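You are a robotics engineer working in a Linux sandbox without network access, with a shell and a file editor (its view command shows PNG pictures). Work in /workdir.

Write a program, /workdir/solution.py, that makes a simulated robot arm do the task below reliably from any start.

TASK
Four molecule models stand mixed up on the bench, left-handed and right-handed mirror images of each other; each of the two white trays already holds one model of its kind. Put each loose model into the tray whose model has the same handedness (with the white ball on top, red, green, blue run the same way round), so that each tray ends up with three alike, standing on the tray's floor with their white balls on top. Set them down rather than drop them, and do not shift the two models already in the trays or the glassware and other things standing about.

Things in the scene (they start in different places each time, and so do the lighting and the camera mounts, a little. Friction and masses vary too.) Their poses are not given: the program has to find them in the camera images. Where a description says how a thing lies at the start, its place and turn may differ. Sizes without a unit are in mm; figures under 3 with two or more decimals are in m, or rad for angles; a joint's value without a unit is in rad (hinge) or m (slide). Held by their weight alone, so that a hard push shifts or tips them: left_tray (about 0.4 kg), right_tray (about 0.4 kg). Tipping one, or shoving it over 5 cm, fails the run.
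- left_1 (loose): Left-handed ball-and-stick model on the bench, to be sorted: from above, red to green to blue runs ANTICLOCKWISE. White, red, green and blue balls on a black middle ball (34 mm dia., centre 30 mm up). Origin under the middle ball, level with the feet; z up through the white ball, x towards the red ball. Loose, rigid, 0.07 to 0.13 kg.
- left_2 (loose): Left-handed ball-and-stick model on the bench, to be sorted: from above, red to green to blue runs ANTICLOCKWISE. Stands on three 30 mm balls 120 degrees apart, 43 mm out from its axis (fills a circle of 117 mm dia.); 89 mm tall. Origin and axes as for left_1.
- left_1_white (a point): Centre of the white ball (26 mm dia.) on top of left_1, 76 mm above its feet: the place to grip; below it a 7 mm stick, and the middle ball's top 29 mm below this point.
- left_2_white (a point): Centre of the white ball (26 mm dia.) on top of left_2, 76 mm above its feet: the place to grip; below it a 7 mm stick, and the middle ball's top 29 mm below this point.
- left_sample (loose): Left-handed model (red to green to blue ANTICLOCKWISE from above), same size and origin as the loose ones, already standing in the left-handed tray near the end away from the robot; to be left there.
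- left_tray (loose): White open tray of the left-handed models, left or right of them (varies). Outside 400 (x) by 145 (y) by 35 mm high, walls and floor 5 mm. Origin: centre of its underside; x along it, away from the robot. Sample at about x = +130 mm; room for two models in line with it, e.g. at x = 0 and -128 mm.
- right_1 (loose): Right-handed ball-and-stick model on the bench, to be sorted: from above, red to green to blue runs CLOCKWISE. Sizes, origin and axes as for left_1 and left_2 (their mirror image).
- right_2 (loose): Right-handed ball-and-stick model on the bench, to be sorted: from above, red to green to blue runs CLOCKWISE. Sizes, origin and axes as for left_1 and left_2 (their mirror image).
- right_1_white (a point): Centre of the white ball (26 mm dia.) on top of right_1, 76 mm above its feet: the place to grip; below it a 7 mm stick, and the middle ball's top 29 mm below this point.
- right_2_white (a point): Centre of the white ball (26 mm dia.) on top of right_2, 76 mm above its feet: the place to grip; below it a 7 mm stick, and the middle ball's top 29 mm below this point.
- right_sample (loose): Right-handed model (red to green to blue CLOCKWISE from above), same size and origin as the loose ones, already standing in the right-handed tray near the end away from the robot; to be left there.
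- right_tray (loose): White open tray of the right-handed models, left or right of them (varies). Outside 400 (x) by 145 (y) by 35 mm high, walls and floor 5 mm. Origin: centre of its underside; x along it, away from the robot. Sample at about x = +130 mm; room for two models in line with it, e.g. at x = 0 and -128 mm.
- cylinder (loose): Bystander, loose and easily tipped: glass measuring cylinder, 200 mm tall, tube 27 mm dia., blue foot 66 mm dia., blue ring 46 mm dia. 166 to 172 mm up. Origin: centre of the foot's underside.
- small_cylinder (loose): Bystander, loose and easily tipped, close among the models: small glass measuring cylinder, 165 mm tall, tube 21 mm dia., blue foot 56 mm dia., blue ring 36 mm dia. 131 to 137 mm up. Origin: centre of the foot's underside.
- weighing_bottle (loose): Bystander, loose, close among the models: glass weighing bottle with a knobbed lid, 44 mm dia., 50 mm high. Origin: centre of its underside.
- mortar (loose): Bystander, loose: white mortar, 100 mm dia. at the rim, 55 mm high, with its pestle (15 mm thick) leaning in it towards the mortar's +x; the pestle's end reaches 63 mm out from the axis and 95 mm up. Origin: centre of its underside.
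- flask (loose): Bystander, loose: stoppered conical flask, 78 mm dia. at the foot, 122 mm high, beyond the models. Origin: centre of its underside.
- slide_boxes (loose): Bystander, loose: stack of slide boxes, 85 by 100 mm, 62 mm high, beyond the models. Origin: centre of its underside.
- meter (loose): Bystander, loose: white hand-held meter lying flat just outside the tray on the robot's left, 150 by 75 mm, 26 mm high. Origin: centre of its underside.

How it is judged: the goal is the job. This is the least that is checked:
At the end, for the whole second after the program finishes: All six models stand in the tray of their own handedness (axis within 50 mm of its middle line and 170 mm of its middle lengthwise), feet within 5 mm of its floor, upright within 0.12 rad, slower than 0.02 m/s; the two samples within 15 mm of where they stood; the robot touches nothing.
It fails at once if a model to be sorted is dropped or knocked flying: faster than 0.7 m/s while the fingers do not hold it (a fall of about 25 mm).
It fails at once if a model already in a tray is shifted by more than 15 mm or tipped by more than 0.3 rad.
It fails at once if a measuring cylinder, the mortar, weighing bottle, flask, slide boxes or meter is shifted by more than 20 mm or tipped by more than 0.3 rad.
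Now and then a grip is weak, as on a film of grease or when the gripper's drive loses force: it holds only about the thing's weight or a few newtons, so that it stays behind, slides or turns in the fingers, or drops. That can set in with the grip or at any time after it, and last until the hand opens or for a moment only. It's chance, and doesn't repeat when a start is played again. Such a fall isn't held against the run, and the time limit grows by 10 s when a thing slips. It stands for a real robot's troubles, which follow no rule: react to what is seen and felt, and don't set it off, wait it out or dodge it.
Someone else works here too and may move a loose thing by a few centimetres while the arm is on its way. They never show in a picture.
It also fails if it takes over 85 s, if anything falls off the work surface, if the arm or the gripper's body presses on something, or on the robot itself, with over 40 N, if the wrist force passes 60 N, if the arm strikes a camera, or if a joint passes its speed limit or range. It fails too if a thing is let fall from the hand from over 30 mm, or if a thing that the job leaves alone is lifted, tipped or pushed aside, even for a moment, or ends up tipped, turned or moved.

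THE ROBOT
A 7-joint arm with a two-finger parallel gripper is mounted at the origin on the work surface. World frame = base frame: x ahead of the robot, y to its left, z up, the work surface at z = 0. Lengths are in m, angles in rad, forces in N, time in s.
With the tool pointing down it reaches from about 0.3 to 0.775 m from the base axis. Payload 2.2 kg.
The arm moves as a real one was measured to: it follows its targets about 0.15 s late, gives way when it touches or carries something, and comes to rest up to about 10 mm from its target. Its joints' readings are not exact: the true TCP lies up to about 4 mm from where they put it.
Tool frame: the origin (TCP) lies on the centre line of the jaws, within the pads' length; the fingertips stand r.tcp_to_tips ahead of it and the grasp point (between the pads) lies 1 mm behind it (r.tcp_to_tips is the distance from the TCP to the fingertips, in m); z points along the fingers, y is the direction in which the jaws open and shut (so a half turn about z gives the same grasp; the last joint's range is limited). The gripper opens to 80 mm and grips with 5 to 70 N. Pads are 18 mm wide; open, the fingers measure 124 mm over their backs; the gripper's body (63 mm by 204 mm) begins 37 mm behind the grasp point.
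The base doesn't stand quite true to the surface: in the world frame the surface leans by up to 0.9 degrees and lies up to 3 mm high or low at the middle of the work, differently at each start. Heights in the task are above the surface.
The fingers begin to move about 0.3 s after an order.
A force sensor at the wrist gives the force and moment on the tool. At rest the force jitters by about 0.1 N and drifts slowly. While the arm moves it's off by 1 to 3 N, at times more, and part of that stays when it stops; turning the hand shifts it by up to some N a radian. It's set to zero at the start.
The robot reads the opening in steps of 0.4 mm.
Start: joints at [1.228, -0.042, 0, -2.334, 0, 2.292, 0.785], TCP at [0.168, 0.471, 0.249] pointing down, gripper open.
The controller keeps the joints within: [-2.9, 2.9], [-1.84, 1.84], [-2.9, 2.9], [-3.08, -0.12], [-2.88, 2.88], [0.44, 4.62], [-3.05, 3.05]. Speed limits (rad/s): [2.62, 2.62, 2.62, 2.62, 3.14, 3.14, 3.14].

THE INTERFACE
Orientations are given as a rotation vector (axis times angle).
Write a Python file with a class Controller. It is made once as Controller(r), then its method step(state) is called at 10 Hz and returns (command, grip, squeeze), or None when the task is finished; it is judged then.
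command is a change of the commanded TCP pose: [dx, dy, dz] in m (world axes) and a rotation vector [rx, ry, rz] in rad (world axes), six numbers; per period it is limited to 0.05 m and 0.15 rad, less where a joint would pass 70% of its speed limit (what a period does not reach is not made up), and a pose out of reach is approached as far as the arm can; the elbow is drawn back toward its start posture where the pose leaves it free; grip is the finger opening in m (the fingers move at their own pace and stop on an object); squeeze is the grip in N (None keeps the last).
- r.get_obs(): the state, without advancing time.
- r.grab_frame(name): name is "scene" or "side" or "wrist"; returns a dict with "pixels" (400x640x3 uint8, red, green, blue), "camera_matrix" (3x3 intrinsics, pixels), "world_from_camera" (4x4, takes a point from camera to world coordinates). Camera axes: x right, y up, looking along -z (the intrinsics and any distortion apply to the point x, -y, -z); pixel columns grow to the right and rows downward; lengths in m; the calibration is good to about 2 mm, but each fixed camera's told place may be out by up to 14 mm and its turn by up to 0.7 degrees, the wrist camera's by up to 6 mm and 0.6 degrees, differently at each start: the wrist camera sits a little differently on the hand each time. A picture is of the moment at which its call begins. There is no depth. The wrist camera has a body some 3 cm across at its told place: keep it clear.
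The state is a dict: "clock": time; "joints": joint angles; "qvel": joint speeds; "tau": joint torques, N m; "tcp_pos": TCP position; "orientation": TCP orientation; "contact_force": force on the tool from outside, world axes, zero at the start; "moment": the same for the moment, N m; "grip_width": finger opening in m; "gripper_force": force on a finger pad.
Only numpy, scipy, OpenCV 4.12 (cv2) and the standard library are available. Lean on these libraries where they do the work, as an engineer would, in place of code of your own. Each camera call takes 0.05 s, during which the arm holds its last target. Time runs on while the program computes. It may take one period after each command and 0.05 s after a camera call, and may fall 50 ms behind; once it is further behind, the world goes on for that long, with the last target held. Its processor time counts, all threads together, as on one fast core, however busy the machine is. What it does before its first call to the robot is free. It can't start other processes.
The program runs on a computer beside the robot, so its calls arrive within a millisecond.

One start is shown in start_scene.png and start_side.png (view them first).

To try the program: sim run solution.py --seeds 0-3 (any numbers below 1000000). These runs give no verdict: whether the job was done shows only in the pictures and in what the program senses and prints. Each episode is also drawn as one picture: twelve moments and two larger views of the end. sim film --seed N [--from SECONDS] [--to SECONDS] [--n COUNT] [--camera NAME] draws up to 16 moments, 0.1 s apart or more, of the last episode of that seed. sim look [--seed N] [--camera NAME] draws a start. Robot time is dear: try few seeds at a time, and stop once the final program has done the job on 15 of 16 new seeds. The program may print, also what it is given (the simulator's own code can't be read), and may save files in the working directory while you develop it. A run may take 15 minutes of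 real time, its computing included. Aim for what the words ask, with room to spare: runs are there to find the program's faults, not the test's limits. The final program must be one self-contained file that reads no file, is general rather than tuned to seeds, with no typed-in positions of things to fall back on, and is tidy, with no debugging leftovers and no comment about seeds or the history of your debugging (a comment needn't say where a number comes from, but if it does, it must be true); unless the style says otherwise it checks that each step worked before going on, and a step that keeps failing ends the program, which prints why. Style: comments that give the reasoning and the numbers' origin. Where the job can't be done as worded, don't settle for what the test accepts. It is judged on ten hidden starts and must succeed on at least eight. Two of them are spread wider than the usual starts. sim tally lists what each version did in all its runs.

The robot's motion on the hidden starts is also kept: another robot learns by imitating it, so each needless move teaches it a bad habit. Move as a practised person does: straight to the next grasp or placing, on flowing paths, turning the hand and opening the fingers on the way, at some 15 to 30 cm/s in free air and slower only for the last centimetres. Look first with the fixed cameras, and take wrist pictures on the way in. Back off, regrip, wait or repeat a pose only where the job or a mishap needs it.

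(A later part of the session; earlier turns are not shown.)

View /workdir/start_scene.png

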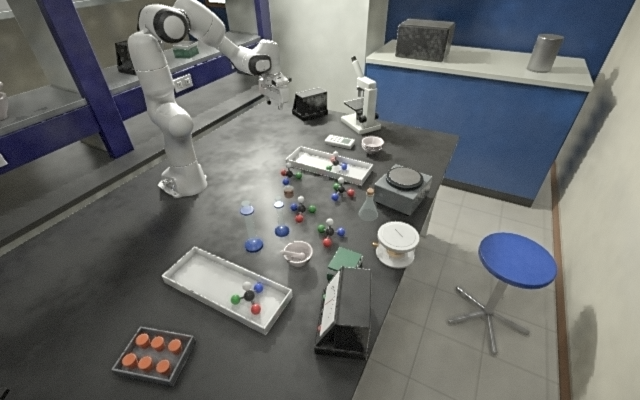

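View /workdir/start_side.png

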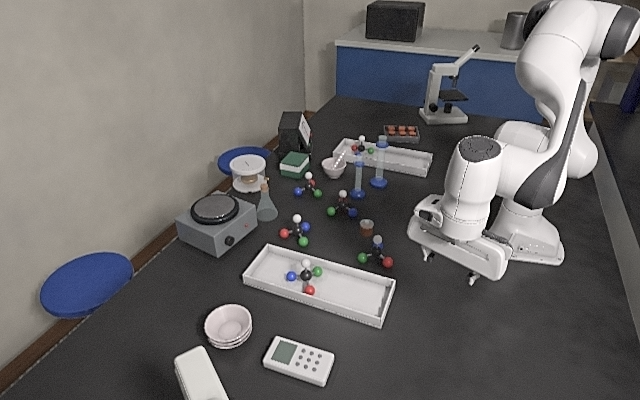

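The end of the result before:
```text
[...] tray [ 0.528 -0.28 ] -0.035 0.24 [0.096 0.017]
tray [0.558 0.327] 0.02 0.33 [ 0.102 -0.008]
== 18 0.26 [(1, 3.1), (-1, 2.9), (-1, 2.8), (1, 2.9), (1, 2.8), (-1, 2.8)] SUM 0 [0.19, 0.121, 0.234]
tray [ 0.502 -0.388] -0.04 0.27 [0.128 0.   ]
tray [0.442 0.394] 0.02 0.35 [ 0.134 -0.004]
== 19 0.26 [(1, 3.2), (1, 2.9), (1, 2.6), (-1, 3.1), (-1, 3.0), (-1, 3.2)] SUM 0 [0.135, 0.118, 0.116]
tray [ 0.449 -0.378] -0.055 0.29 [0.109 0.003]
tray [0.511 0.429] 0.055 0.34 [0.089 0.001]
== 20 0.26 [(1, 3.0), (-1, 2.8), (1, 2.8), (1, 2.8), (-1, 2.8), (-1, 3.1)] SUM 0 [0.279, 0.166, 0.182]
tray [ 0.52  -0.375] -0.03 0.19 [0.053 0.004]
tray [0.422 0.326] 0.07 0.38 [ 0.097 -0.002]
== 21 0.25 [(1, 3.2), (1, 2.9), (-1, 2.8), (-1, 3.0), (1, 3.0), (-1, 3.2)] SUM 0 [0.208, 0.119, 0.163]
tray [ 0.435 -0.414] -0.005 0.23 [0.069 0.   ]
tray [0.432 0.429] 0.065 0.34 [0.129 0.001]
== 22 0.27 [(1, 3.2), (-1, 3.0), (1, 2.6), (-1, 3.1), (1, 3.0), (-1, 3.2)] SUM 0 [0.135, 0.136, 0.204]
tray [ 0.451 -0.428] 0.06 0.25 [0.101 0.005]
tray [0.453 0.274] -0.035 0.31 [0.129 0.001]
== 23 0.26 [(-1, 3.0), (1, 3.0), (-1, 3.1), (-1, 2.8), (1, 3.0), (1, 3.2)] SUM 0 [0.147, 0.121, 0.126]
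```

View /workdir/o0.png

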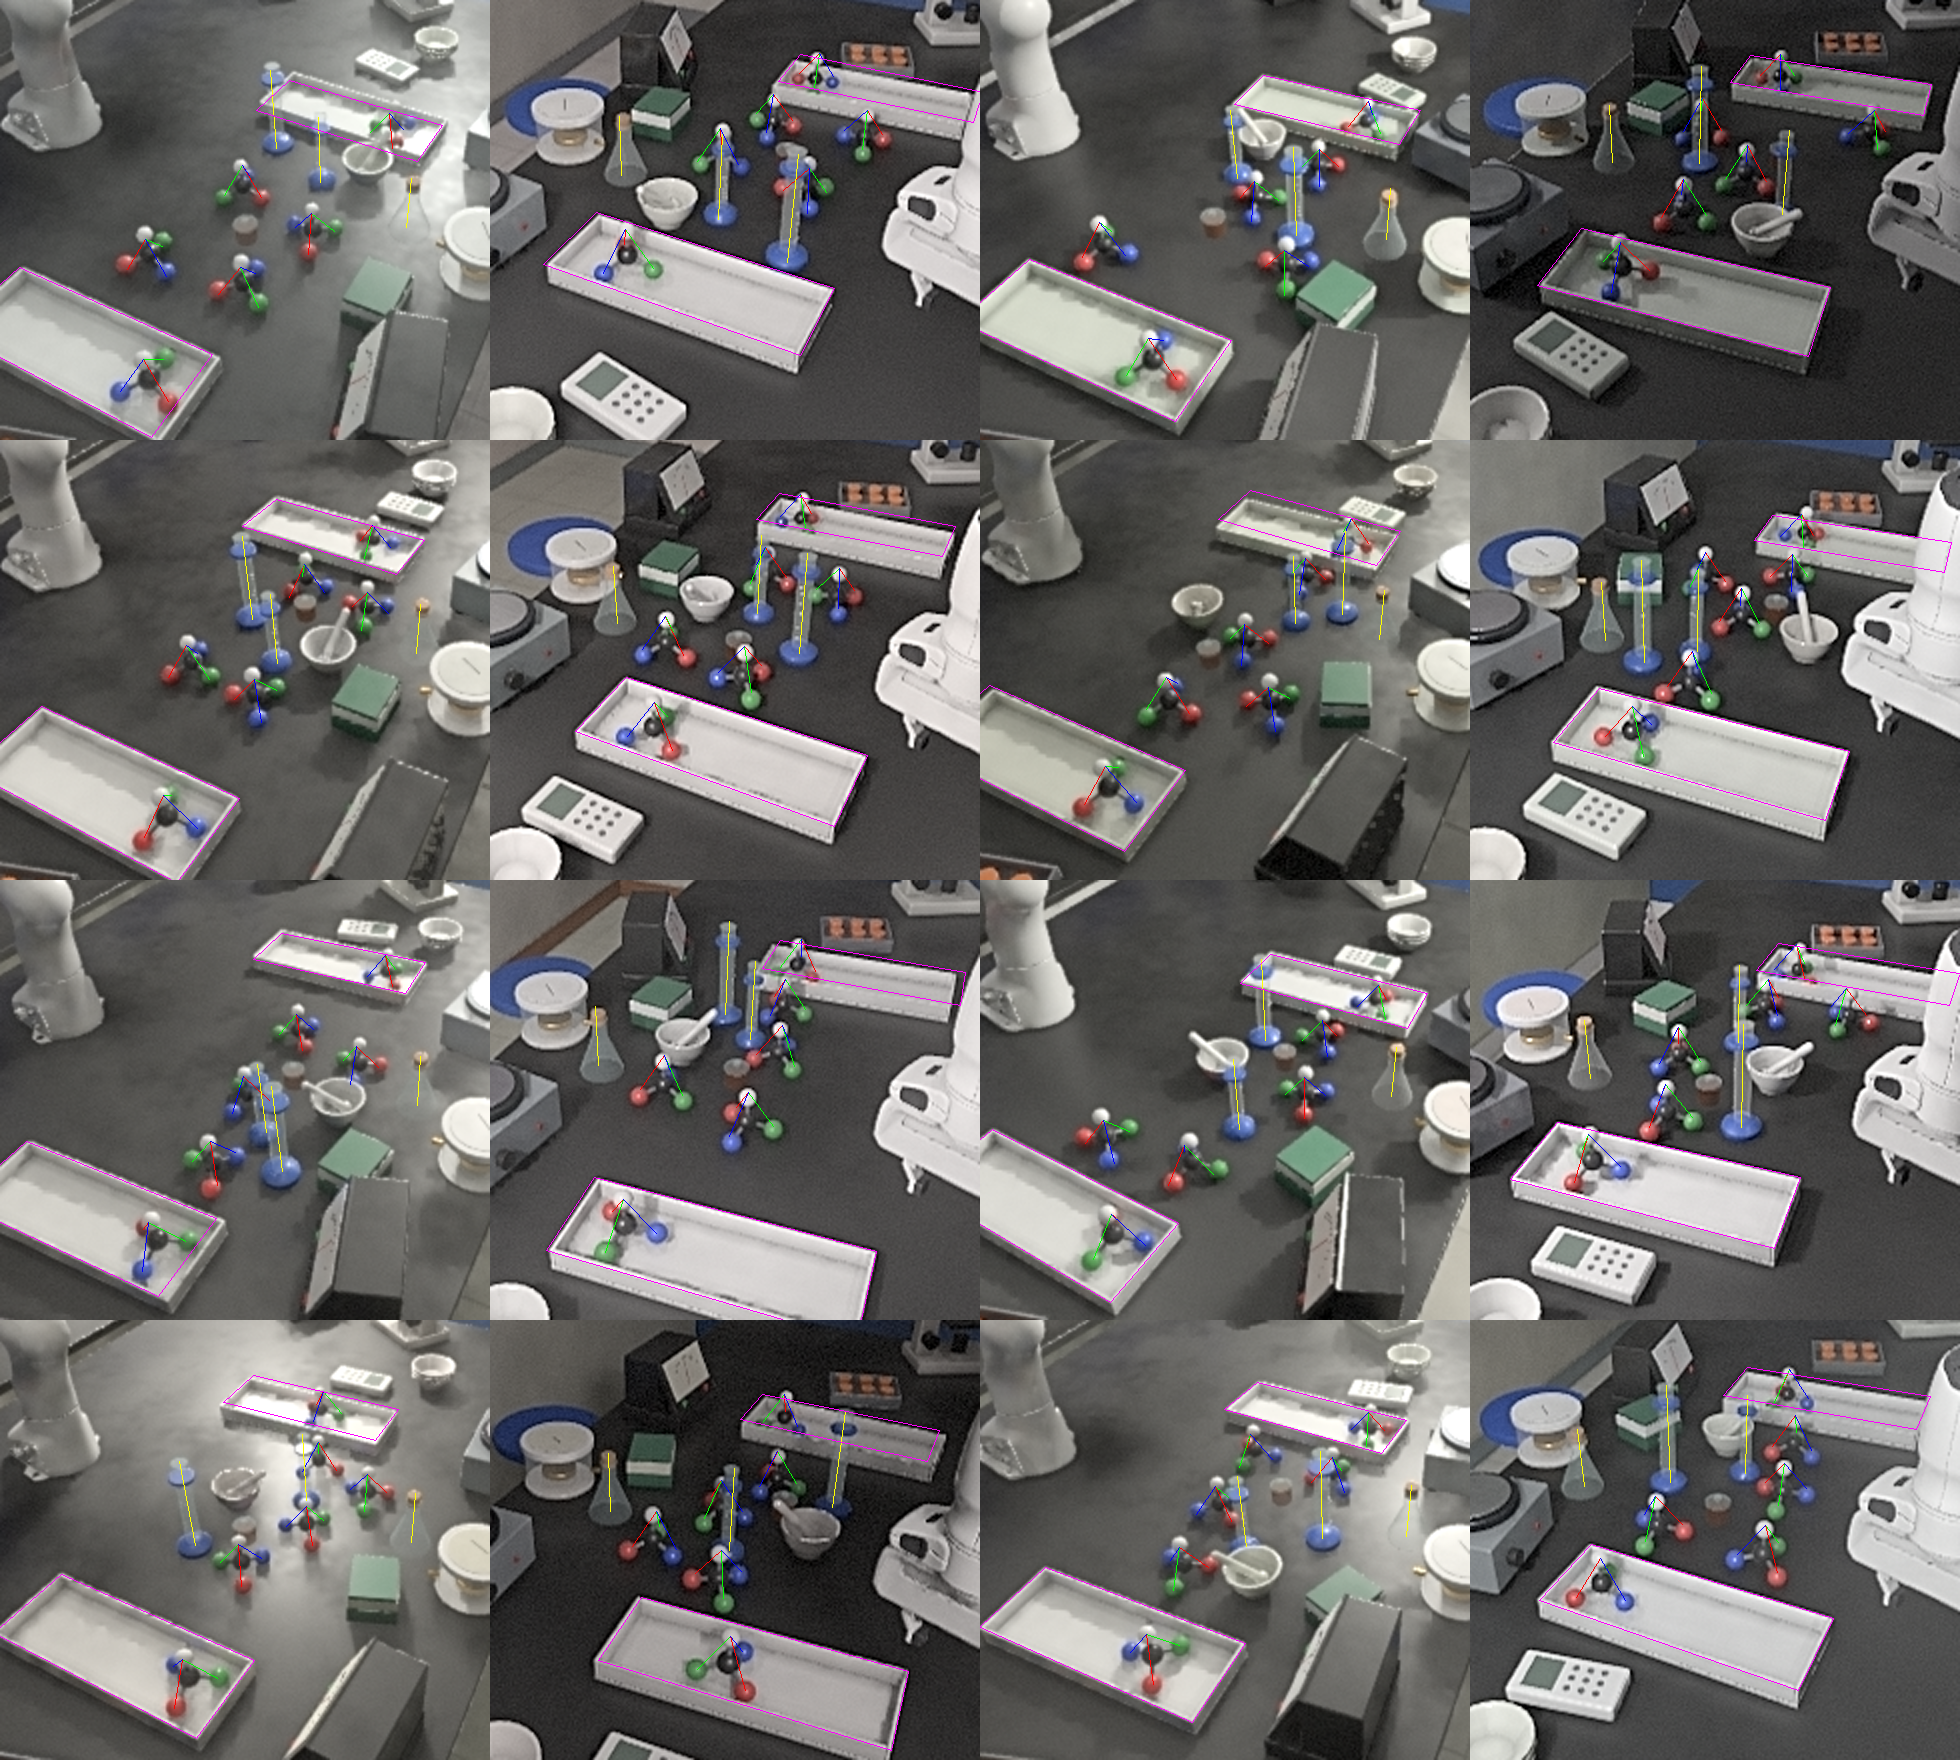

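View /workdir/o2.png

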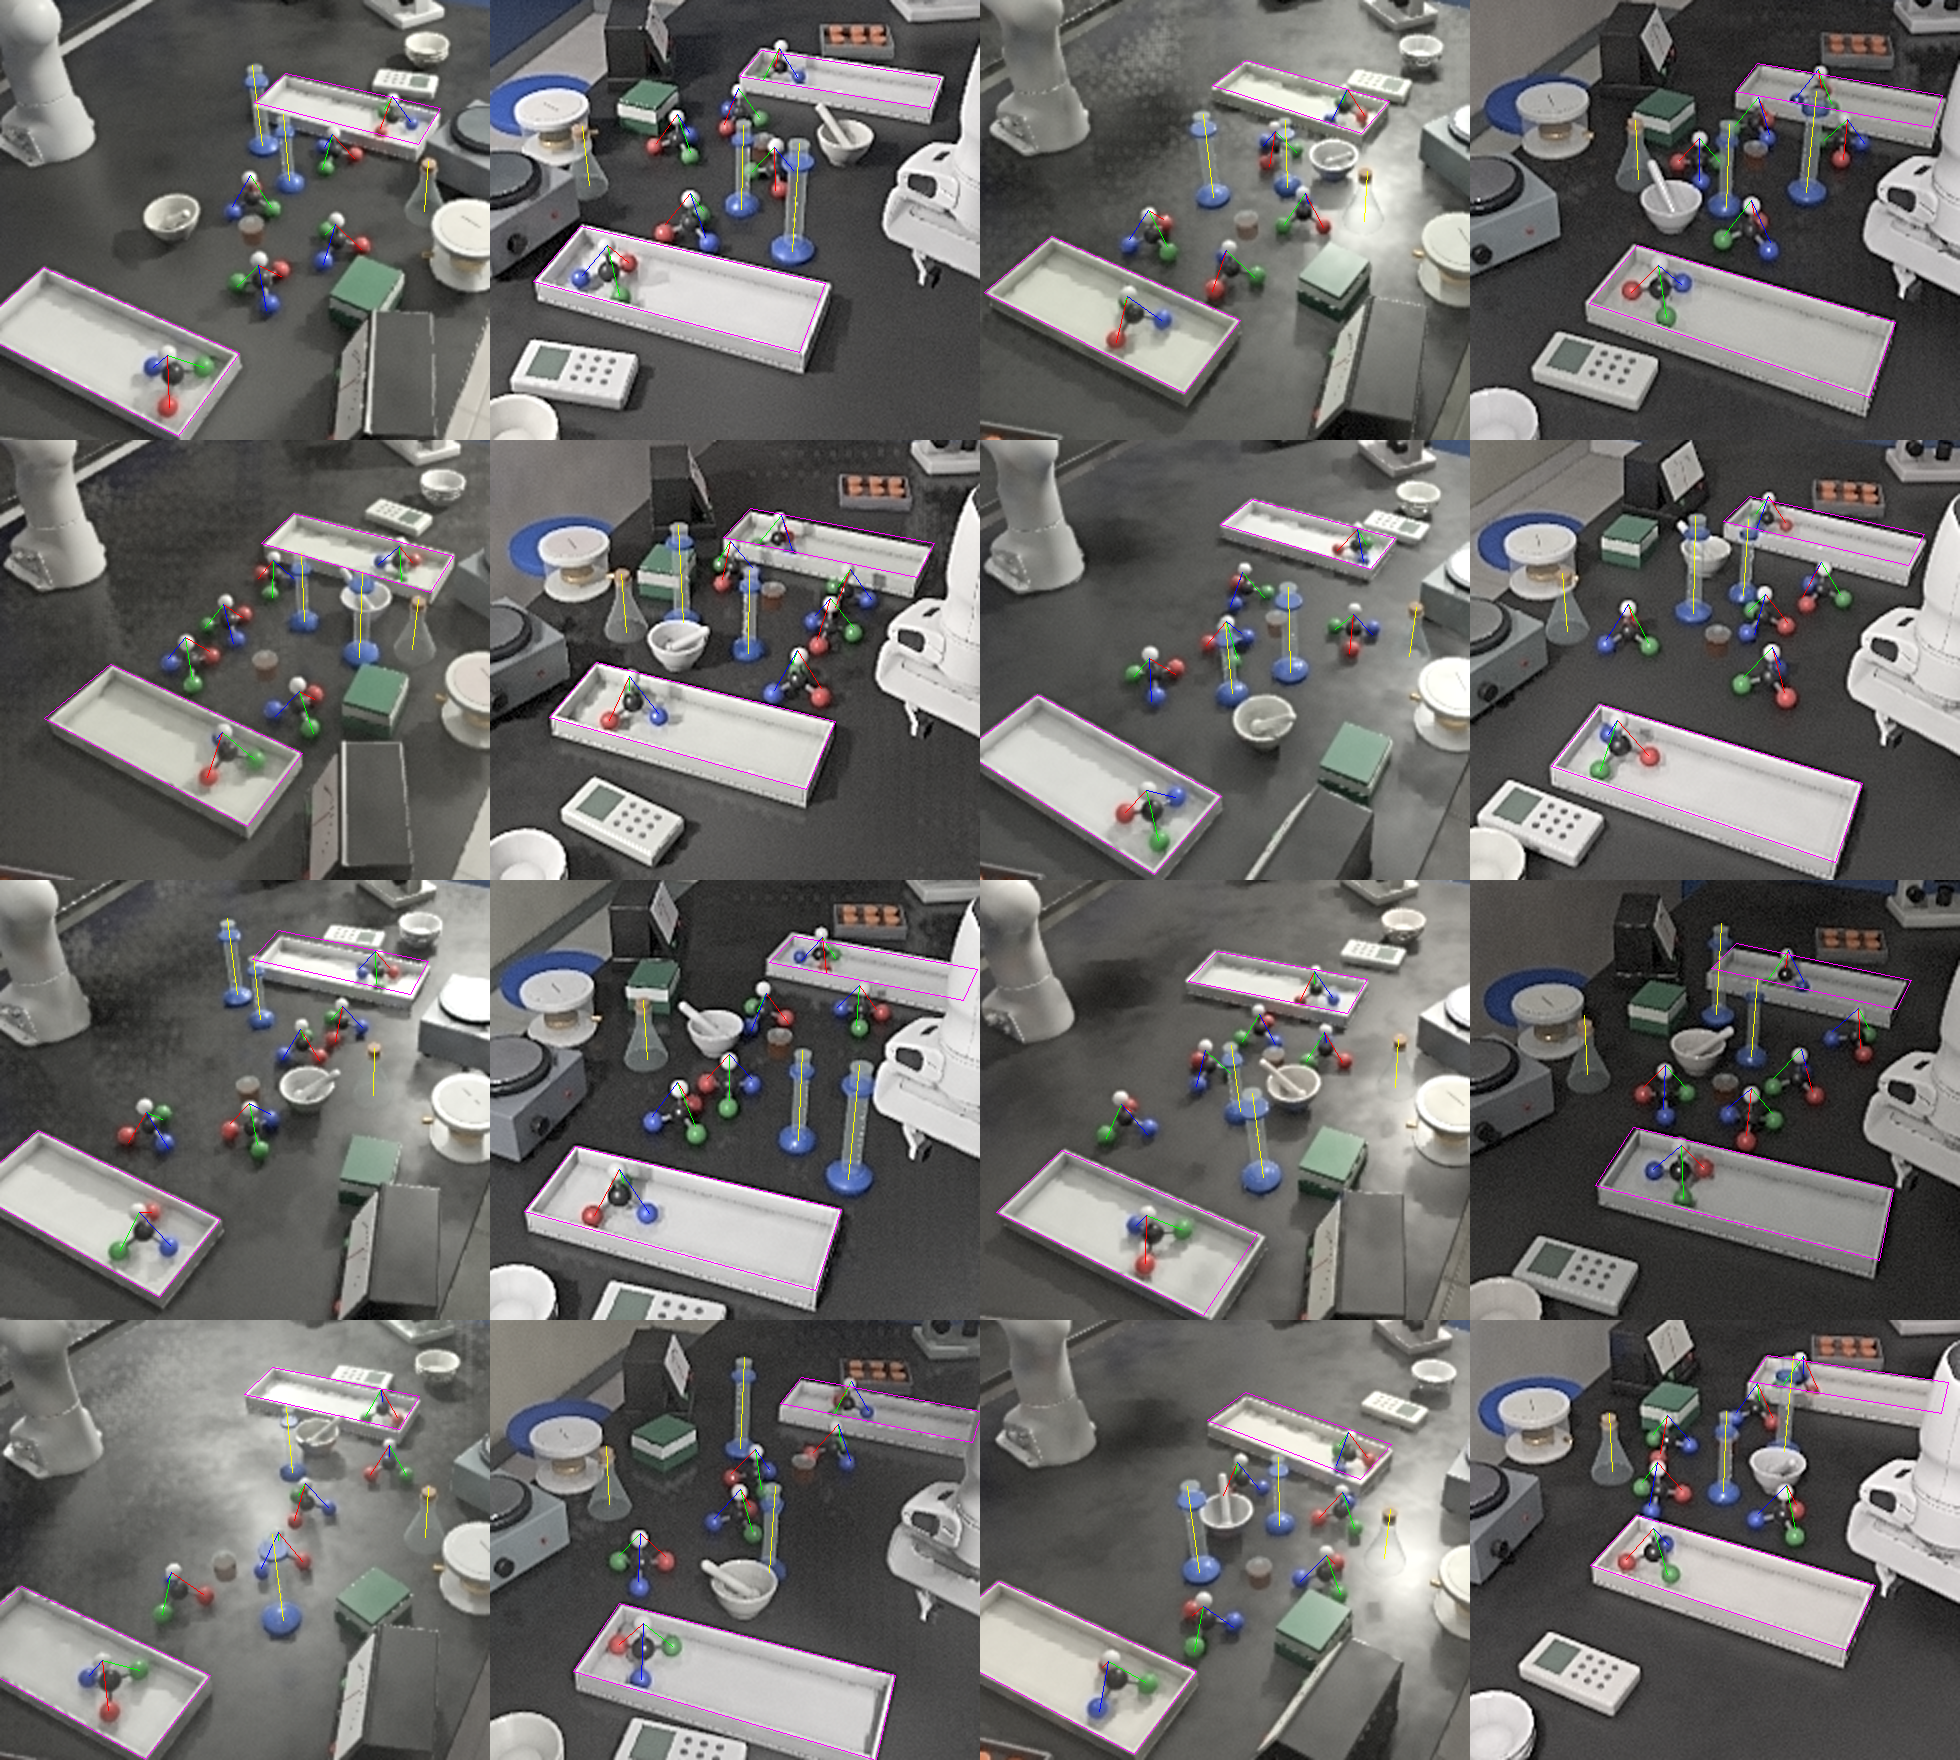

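```bash
cd /workdir; cat > probe.py <<'E'
import numpy as np, pickle
from scipy.spatial.transform import Rotation as R
class Controller:
    def __init__(s,r): s.r=r; s.g=s.go()
    def step(s,st): s.st=st; return next(s.g,None)
    def go(s):
        np.set_printoptions(precision=1,suppress=True,linewidth=200)
        p=s.st['tcp_pos'].copy(); Q=R.from_rotvec(s.st['orientation']); F=[]
        for n,d,cam,g in[(12,[.028,-.005,.003,0,0,.02],0,.056),(6,[0]*6,0,.056),(30,[0,-.026,0,0,0,0],3,.056),(6,[0]*6,0,.056),(8,[0,0,-.015,0,0,-.06],1,.056),(6,[0]*6,0,0),(10,[.001,0,0,0,0,0],0,0),(10,[0,.001,0,0,0,0],0,.056)]:
            for i in range(n):
                st=s.st
                print(round(st['clock'],2),p*1e3,(st['tcp_pos']-p)*1e3,(R.from_rotvec(st['orientation'])*Q.inv()).as_rotvec()*1e3,st['contact_force'],round(st['grip_width']*1e3))
                if cam and i%cam==0: F.append((s.r.grab_frame('wrist'),st))
                p+=d[:3]; Q=R.from_rotvec(d[3:])*Q
                yield d,g,20
        pickle.dump(F,open('/workdir/data/probe.pkl','wb'))
E
sim run probe.py --seeds 6; python3 -c "
import pickle,cv2,numpy as np
F=pickle.load(open('data/probe.pkl','rb')); ims=[f['pixels'] for f,_ in F]; ims=ims[:8]+[ims[-1]]
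cv2.imwrite('o.png',np.vstack([np.hstack(ims[i:i+3]) for i in range(0,9,3)])[...,::-1])
from scipy.spatial.transform import Rotation as R
for f,s in F: print(R.from_rotvec(s['orientation']).inv().apply(f['world_from_camera'][:3,3]-s['tcp_pos']))"
```

View /workdir/o.png

```text
seed 6: ran (11.0 s)
  peaks (forces smoothed over 0.04 s; joint_speed as a share of its limit): {'wrist_N': 2.98, 'joint_speed': 0.29}
  printed:
    0.0 [167.7 469.8 248.3] [0. 0. 0.] [0. 0. 0.] [0. 0. 0.] 81
    0.1 [195.7 464.8 251.3] [-27.7   4.9  -3. ] [ -0.    0.  -20.6] [-1.5  0.4  0.2] 81
    0.2 [223.7 459.8 254.3] [-45.6   7.   -5.1] [  2.1  -0.  -41. ] [-4.3  1.2 -0.5] 81
    0.3 [251.7 454.8 257.3] [-45.5   5.2  -3.9] [ 11.8  -2.7 -55.1] [-1.6 -1.3  1.1] 81
    0.4 [279.7 449.8 260.3] [-39.5   2.3  -1.9] [ 23.4  -8.2 -63.7] [ 1.  -0.8  0.4] 74
    0.5 [307.7 444.8 263.3] [-37.5   0.5  -1.3] [ 28.1 -13.3 -65.9] [ 0.6 -0.5  0.9] 65
    0.6 [335.7 439.8 266.3] [-39.2   0.7  -1.6] [ 28.1 -17.9 -64.5] [0.9 0.7 0.5] 57
    0.7 [363.7 434.8 269.3] [-40.7   1.1  -1.9] [ 26.2 -23.2 -62.4] [0.4 0.4 0.7] 56
    0.8 [391.7 429.8 272.3] [-40.8   0.7  -1.9] [ 22.8 -29.4 -60.7] [-1.9 -0.5  1.3] 56
    0.9 [419.7 424.8 275.3] [-40.4  -0.4  -1.7] [ 18.8 -35.2 -59.7] [ 1.   0.1 -0.1] 56
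    1.0 [447.7 419.8 278.3] [-40.8  -1.1  -1.5] [ 16.5 -38.1 -59.3] [-0.2  1.1  0.7] 56
    1.1 [475.7 414.8 281.3] [-41.6  -1.4  -1.4] [ 14.9 -39.8 -59. ] [-0.2 -0.3 -0.6] 56
    1.2 [503.7 409.8 284.3] [-42.5  -1.6  -1.3] [ 13.4 -41.1 -58.8] [0.9 0.7 1.5] 56
    1.3 [503.7 409.8 284.3] [-15.7  -6.7   1.6] [ 11.5 -41.9 -39.2] [ 2.8 -0.   0.4] 56
    1.4 [503.7 409.8 284.3] [ 1.2 -9.5  1.1] [  7.7 -36.3 -28.3] [ 1.8 -1.1  0.3] 56
    1.5 [503.7 409.8 284.3] [ 3.5 -6.4 -1.6] [  2.5 -29.3 -20.2] [-0.4 -0.9 -0.5] 56
    1.6 [503.7 409.8 284.3] [ 0.3 -1.6 -2.3] [  1.8 -24.6 -11.5] [-1.4  0.1  0.4] 56
    1.7 [503.7 409.8 284.3] [-1.   0.3 -1.4] [  2.3 -23.   -8.2] [-0.6  0.3 -0.4] 56
    1.8 [503.7 409.8 284.3] [-0.4 -0.2 -1. ] [  2.9 -22.   -9.4] [-0.5  0.2 -0. ] 56
    1.95 [503.7 383.8 284.3] [ 0.4 24.6 -1.3] [  4.2 -19.9 -11.8] [-1.3  1.1 -0.3] 56
    2.05 [503.7 357.8 284.3] [ 3.6 42.7 -2.9] [  0.7 -14.9 -15. ] [-1.9  3.1 -0.2] 56
    2.15 [503.7 331.8 284.3] [ 8.9 46.1 -6. ] [ -6.2  -2.6 -20.2] [-0.   2.  -0.6] 56
    2.3 [503.7 305.8 284.3] [12.6 30.2 -4.9] [-10.2  16.1 -27.6] [ 0.4 -0.2  0.3] 56
    2.4 [503.7 279.8 284.3] [ 9.1 37.4 -2.1] [ -8.7  25.  -27.1] [-0.6  1.7 -1.5] 56
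    2.5 [503.7 253.8 284.3] [ 6.2 41.4 -1.4] [-11.2  31.2 -26.1] [-0.  -0.6  1.3] 56
    2.65 [503.7 227.8 284.3] [ 6.2 29.4 -2. ] [ -9.4  34.2 -29. ] [-0.3 -2.1  1.6] 56
    2.75 [503.7 201.8 284.3] [ 5.2 36.5 -2.1] [ -6.9  34.2 -28. ] [-0.7  0.2 -0.7] 56
    2.85 [503.7 175.8 284.3] [ 4.9 40.  -2.7] [ -8.1  34.3 -27.2] [-1.4  0.9 -0.1] 56
    3.0 [503.7 149.8 284.3] [ 5.3 28.1 -2.7] [ -4.8  34.4 -30. ] [-0.6 -1.6 -0.9] 56
    3.1 [503.7 123.8 284.3] [ 4.1 35.9 -2.1] [ -2.1  33.5 -28.4] [-0.   2.4  0.3] 56
    3.2 [503.7  97.8 284.3] [ 3.7 39.6 -2.4] [ -3.   33.2 -27.5] [0.4 2.7 1.7] 56
    3.35 [503.7  71.8 284.3] [ 3.7 27.5 -2.5] [  0.5  32.6 -30.5] [0.3 0.1 1.1] 56
    3.45 [503.7  45.8 284.3] [ 2.9 35.4 -2.1] [  2.9  31.5 -28.8] [-0.6  1.6  1.6] 56
    3.55 [503.7  19.8 284.3] [ 2.5 39.3 -2.2] [  2.2  30.6 -27.7] [-0.6 -1.  -1.5] 56
    3.7 [503.7  -6.2 284.3] [ 2.3 27.2 -2.3] [  5.2  29.4 -30.5] [-1.2 -1.5 -0.3] 56
    3.8 [503.7 -32.2 284.3] [ 1.7 35.4 -2. ] [  7.3  28.  -28.8] [-0.5  1.6  0.6] 56
    3.9 [503.7 -58.2 284.3] [ 1.4 39.4 -2. ] [  7.1  26.5 -27.7] [-0.3  1.7 -0.3] 56
    4.05 [503.7 -84.2 284.3] [-0.7 27.5 -2. ] [  9.5  23.  -29.7] [-1.1 -1.6  0. ] 56
    4.15 [ 503.7 -110.2  284.3] [-2.3 35.9 -1.8] [ 10.5  19.7 -27.2] [ 0.8  1.4 -1.1] 56
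    4.25 [ 503.7 -136.2  284.3] [-4.4 40.8 -0.7] [ 11.2  14.7 -25.2] [ 0.8  1.7 -0.1] 56
    4.4 [ 503.7 -162.2  284.3] [-8.  29.3  2.3] [  9.    6.8 -25. ] [-0.   0.4 -0.1] 56
    4.5 [ 503.7 -188.2  284.3] [-8.9 37.3  3. ] [  4.7   4.8 -21.5] [-0.7 -0.1  0.1] 56
    4.6 [ 503.7 -214.2  284.3] [-9.  41.3  3.1] [ -3.    4.1 -18.3] [-0.7  0.1  0.6] 56
    4.75 [ 503.7 -240.2  284.3] [-9.5 29.8  2.5] [ -8.2   1.5 -19.6] [-0.3 -1.7  0.7] 56
    4.85 [ 503.7 -266.2  284.3] [-8.6 37.7  1.8] [ -9.7  -0.8 -17.9] [-0.1  1.1 -0.3] 56
    4.95 [ 503.7 -292.2  284.3] [-7.7 41.7  2.2] [-13.6  -5.6 -17. ] [-0.4  1.4  0. ] 56
    5.1 [ 503.7 -318.2  284.3] [-7.9 29.8  2.2] [-19.5 -14.5 -19.5] [ 0.9 -2.4 -0.5] 56
    5.2 [ 503.7 -344.2  284.3] [-7.2 37.1  1.4] [-22.7 -17.4 -18.5] [-0.9  0.6 -1.2] 56
    5.3 [ 503.7 -370.2  284.3] [-7. 41.  2.] [-26.8 -18.7 -18.2] [ 0.6  1.4 -1.6] 56
    5.4 [ 503.7 -370.2  284.3] [-8.3 15.   3. ] [-30.1 -18.5 -19.7] [ 0.9 -2.6  0.1] 56
    5.5 [ 503.7 -370.2  284.3] [-8.9 -1.7  1.4] [-27.6 -13.9 -20.5] [-0.3 -2.7  1.1] 56
    5.6 [ 503.7 -370.2  284.3] [-5.3 -2.3 -1.3] [-22.7  -8.5 -15.2] [-0.7 -1.   0. ] 56
    5.7 [ 503.7 -370.2  284.3] [-0.9  2.4 -2.1] [-17.8  -8.2  -5.2] [-0.6  1.4  0.3] 56
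    5.8 [ 503.7 -370.2  284.3] [ 0.8  3.9 -1.8] [-14.7  -9.9  -1.9] [-0.5  0.4 -0. ] 56
    5.9 [ 503.7 -370.2  284.3] [ 0.5  2.8 -1.7] [-11.8 -11.5  -3.9] [-0.4  0.3  0. ] 56
    6.05 [ 503.7 -370.2  269.3] [ 0.1  1.8 12.8] [ -7.9 -13.6  54. ] [-0.7  0.2  0.6] 56
    6.2 [ 503.7 -370.2  254.3] [-1.8  3.2 20.1] [ 1.5 -3.6 87.9] [-1.5  0.8  1.3] 56
    6.35 [ 503.7 -370.2  239.3] [-4.1  4.8 19. ] [11.5 15.1 98.1] [-0.9  1.1  0.5] 56
    6.5 [ 503.7 -370.2  224.3] [-4.2  4.3 17.6] [  9.8  22.7 101.9] [-0.6  0.6 -0.5] 56
    6.65 [ 503.7 -370.2  209.3] [-4.4  3.8 17.8] [  6.4  26.5 104.2] [-1.3 -0.2 -0.9] 56
    6.8 [ 503.7 -370.2  194.3] [-4.7  3.8 18.4] [  5.5  27.1 105. ] [0.4 0.2 1.1] 56
    6.95 [ 503.7 -370.2  179.3] [-4.9  3.9 18.6] [  5.4  27.  105.4] [-0.1  0.5  1.1] 56
    7.1 [ 503.7 -370.2  164.3] [-4.9  4.  18.7] [  5.3  26.8 105.6] [-0.8  0.7  0.4] 56
    7.2 [ 503.7 -370.2  164.3] [-4.9  4.   8.7] [ 4.8 26.3 63.4] [ 0.9 -0.2 -0.8] 56
    7.3 [ 503.7 -370.2  164.3] [-4.7  3.9  0.6] [ 3.4 27.3 36.6] [0.2 0.1 0.5] 56
    7.4 [ 503.7 -370.2  164.3] [-4.   3.8 -1.5] [ 3.8 24.4 24.3] [0.4 0.4 0.7] 56
    7.5 [ 503.7 -370.2  164.3] [-3.4  3.4 -1.5] [ 4.8 20.5 18.1] [ 0.  -0.4 -0.2] 50
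    7.6 [ 503.7 -370.2  164.3] [-3.1  3.3 -1.8] [ 7.3 17.8 14.5] [-0.  -0.4 -0.1] 40
    7.7 [ 503.7 -370.2  164.3] [-2.7  3.5 -2.1] [10.2 15.2 12.1] [0.3 0.1 0.5] 30
    7.8 [ 504.7 -370.2  164.3] [-3.2  3.7 -2.4] [13.  12.7 10.3] [-0.  -0.2  0.4] 20
    7.9 [ 505.7 -370.2  164.3] [-3.5  4.1 -2.4] [15.7 10.1  8.7] [ 0.  -0.3  0.4] 10
    8.0 [ 506.7 -370.2  164.3] [-3.3  4.5 -2.1] [17.8  7.3  7.6] [ 0.3 -0.4 -0.1] 2
    8.1 [ 507.7 -370.2  164.3] [-3.3  4.8 -1.7] [18.3  5.6  7.1] [-0.2 -0.5  0.1] 0
    8.2 [ 508.7 -370.2  164.3] [-3.4  5.  -1.4] [18.2  4.6  7. ] [ 0.1 -0.5  0. ] 0
    8.3 [ 509.7 -370.2  164.3] [-3.5  5.1 -1.1] [17.9  3.8  6.9] [-0.1 -0.3 -0.2] 0
    8.4 [ 510.7 -370.2  164.3] [-3.7  5.3 -0.7] [17.6  3.   6.9] [0.3 0.1 0.1] 0
    8.5 [ 511.7 -370.2  164.3] [-3.9  5.4 -0.4] [17.2  2.3  6.9] [ 0.   0.1 -0.1] 0
    8.6 [ 512.7 -370.2  164.3] [-4.   5.6 -0. ] [16.8  1.4  7. ] [-0.1  0.1  0.2] 0
    8.7 [ 513.7 -370.2  164.3] [-4.2  5.7  0.4] [16.4  0.6  6.9] [ 0.3 -0.1  0.6] 0
    8.8 [ 513.7 -369.2  164.3] [-3.4  4.9  0.7] [15.9 -0.2  7. ] [0.2 0.1 0. ] 0
    8.9 [ 513.7 -368.2  164.3] [-2.9  4.3  0.7] [15.9 -0.2  6.9] [-0.  -0.4  0.2] 0
    9.0 [ 513.7 -367.2  164.3] [-2.5  4.   0.5] [16.2  0.2  7. ] [0.3 0.3 0.3] 0
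    9.1 [ 513.7 -366.2  164.3] [-2.1  3.8  0.3] [16.4  0.7  7. ] [ 0.2 -0.1  0.2] 7
    9.2 [ 513.7 -365.2  164.3] [-1.7  3.5  0.1] [16.5  1.2  7. ] [ 0.1 -0.3  0.3] 16
    9.3 [ 513.7 -364.2  164.3] [-1.3  3.2 -0. ] [16.6  1.7  7. ] [ 0.2 -0.4  0.2] 26
    9.4 [ 513.7 -363.2  164.3] [-0.9  2.8 -0.2] [16.7  2.   7. ] [ 0.5 -0.6 -0. ] 36
    9.5 [ 513.7 -362.2  164.3] [-0.5  2.5 -0.3] [16.8  2.4  6.9] [ 0.3 -0.7 -0.1] 46
    9.6 [ 513.7 -361.2  164.3] [-0.   2.2 -0.5] [16.9  2.8  6.9] [ 0.4 -0.3  0.2] 54
seed 6 drawn, picture: /workdir/pics/film_25_6.png
1 run
[ 0.07825211  0.01743449 -0.08388522]
[ 0.07825094  0.01742885 -0.08387796]
[ 0.07825424  0.01742271 -0.08387161]
[ 0.07824757  0.01742789 -0.08388014]
[ 0.07825629  0.01742677 -0.08388605]
[ 0.07823631  0.01743537 -0.08387225]
[ 0.0782495   0.01743241 -0.08387892]
[ 0.07825796  0.01742586 -0.08388036]
[ 0.07824587  0.01742782 -0.0838689 ]
[ 0.07825521  0.01742948 -0.08388109]
[ 0.07824572  0.01742939 -0.08387962]
[ 0.07824376  0.01742359 -0.08387316]
[ 0.07825831  0.01743589 -0.0838878 ]
[ 0.07824199  0.01742932 -0.08387285]
[ 0.07824886  0.01743279 -0.08388119]
[ 0.07824252  0.01742765 -0.08387551]
[ 0.07824467  0.01742946 -0.08387967]
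[ 0.07824247  0.01742626 -0.08387606]
```

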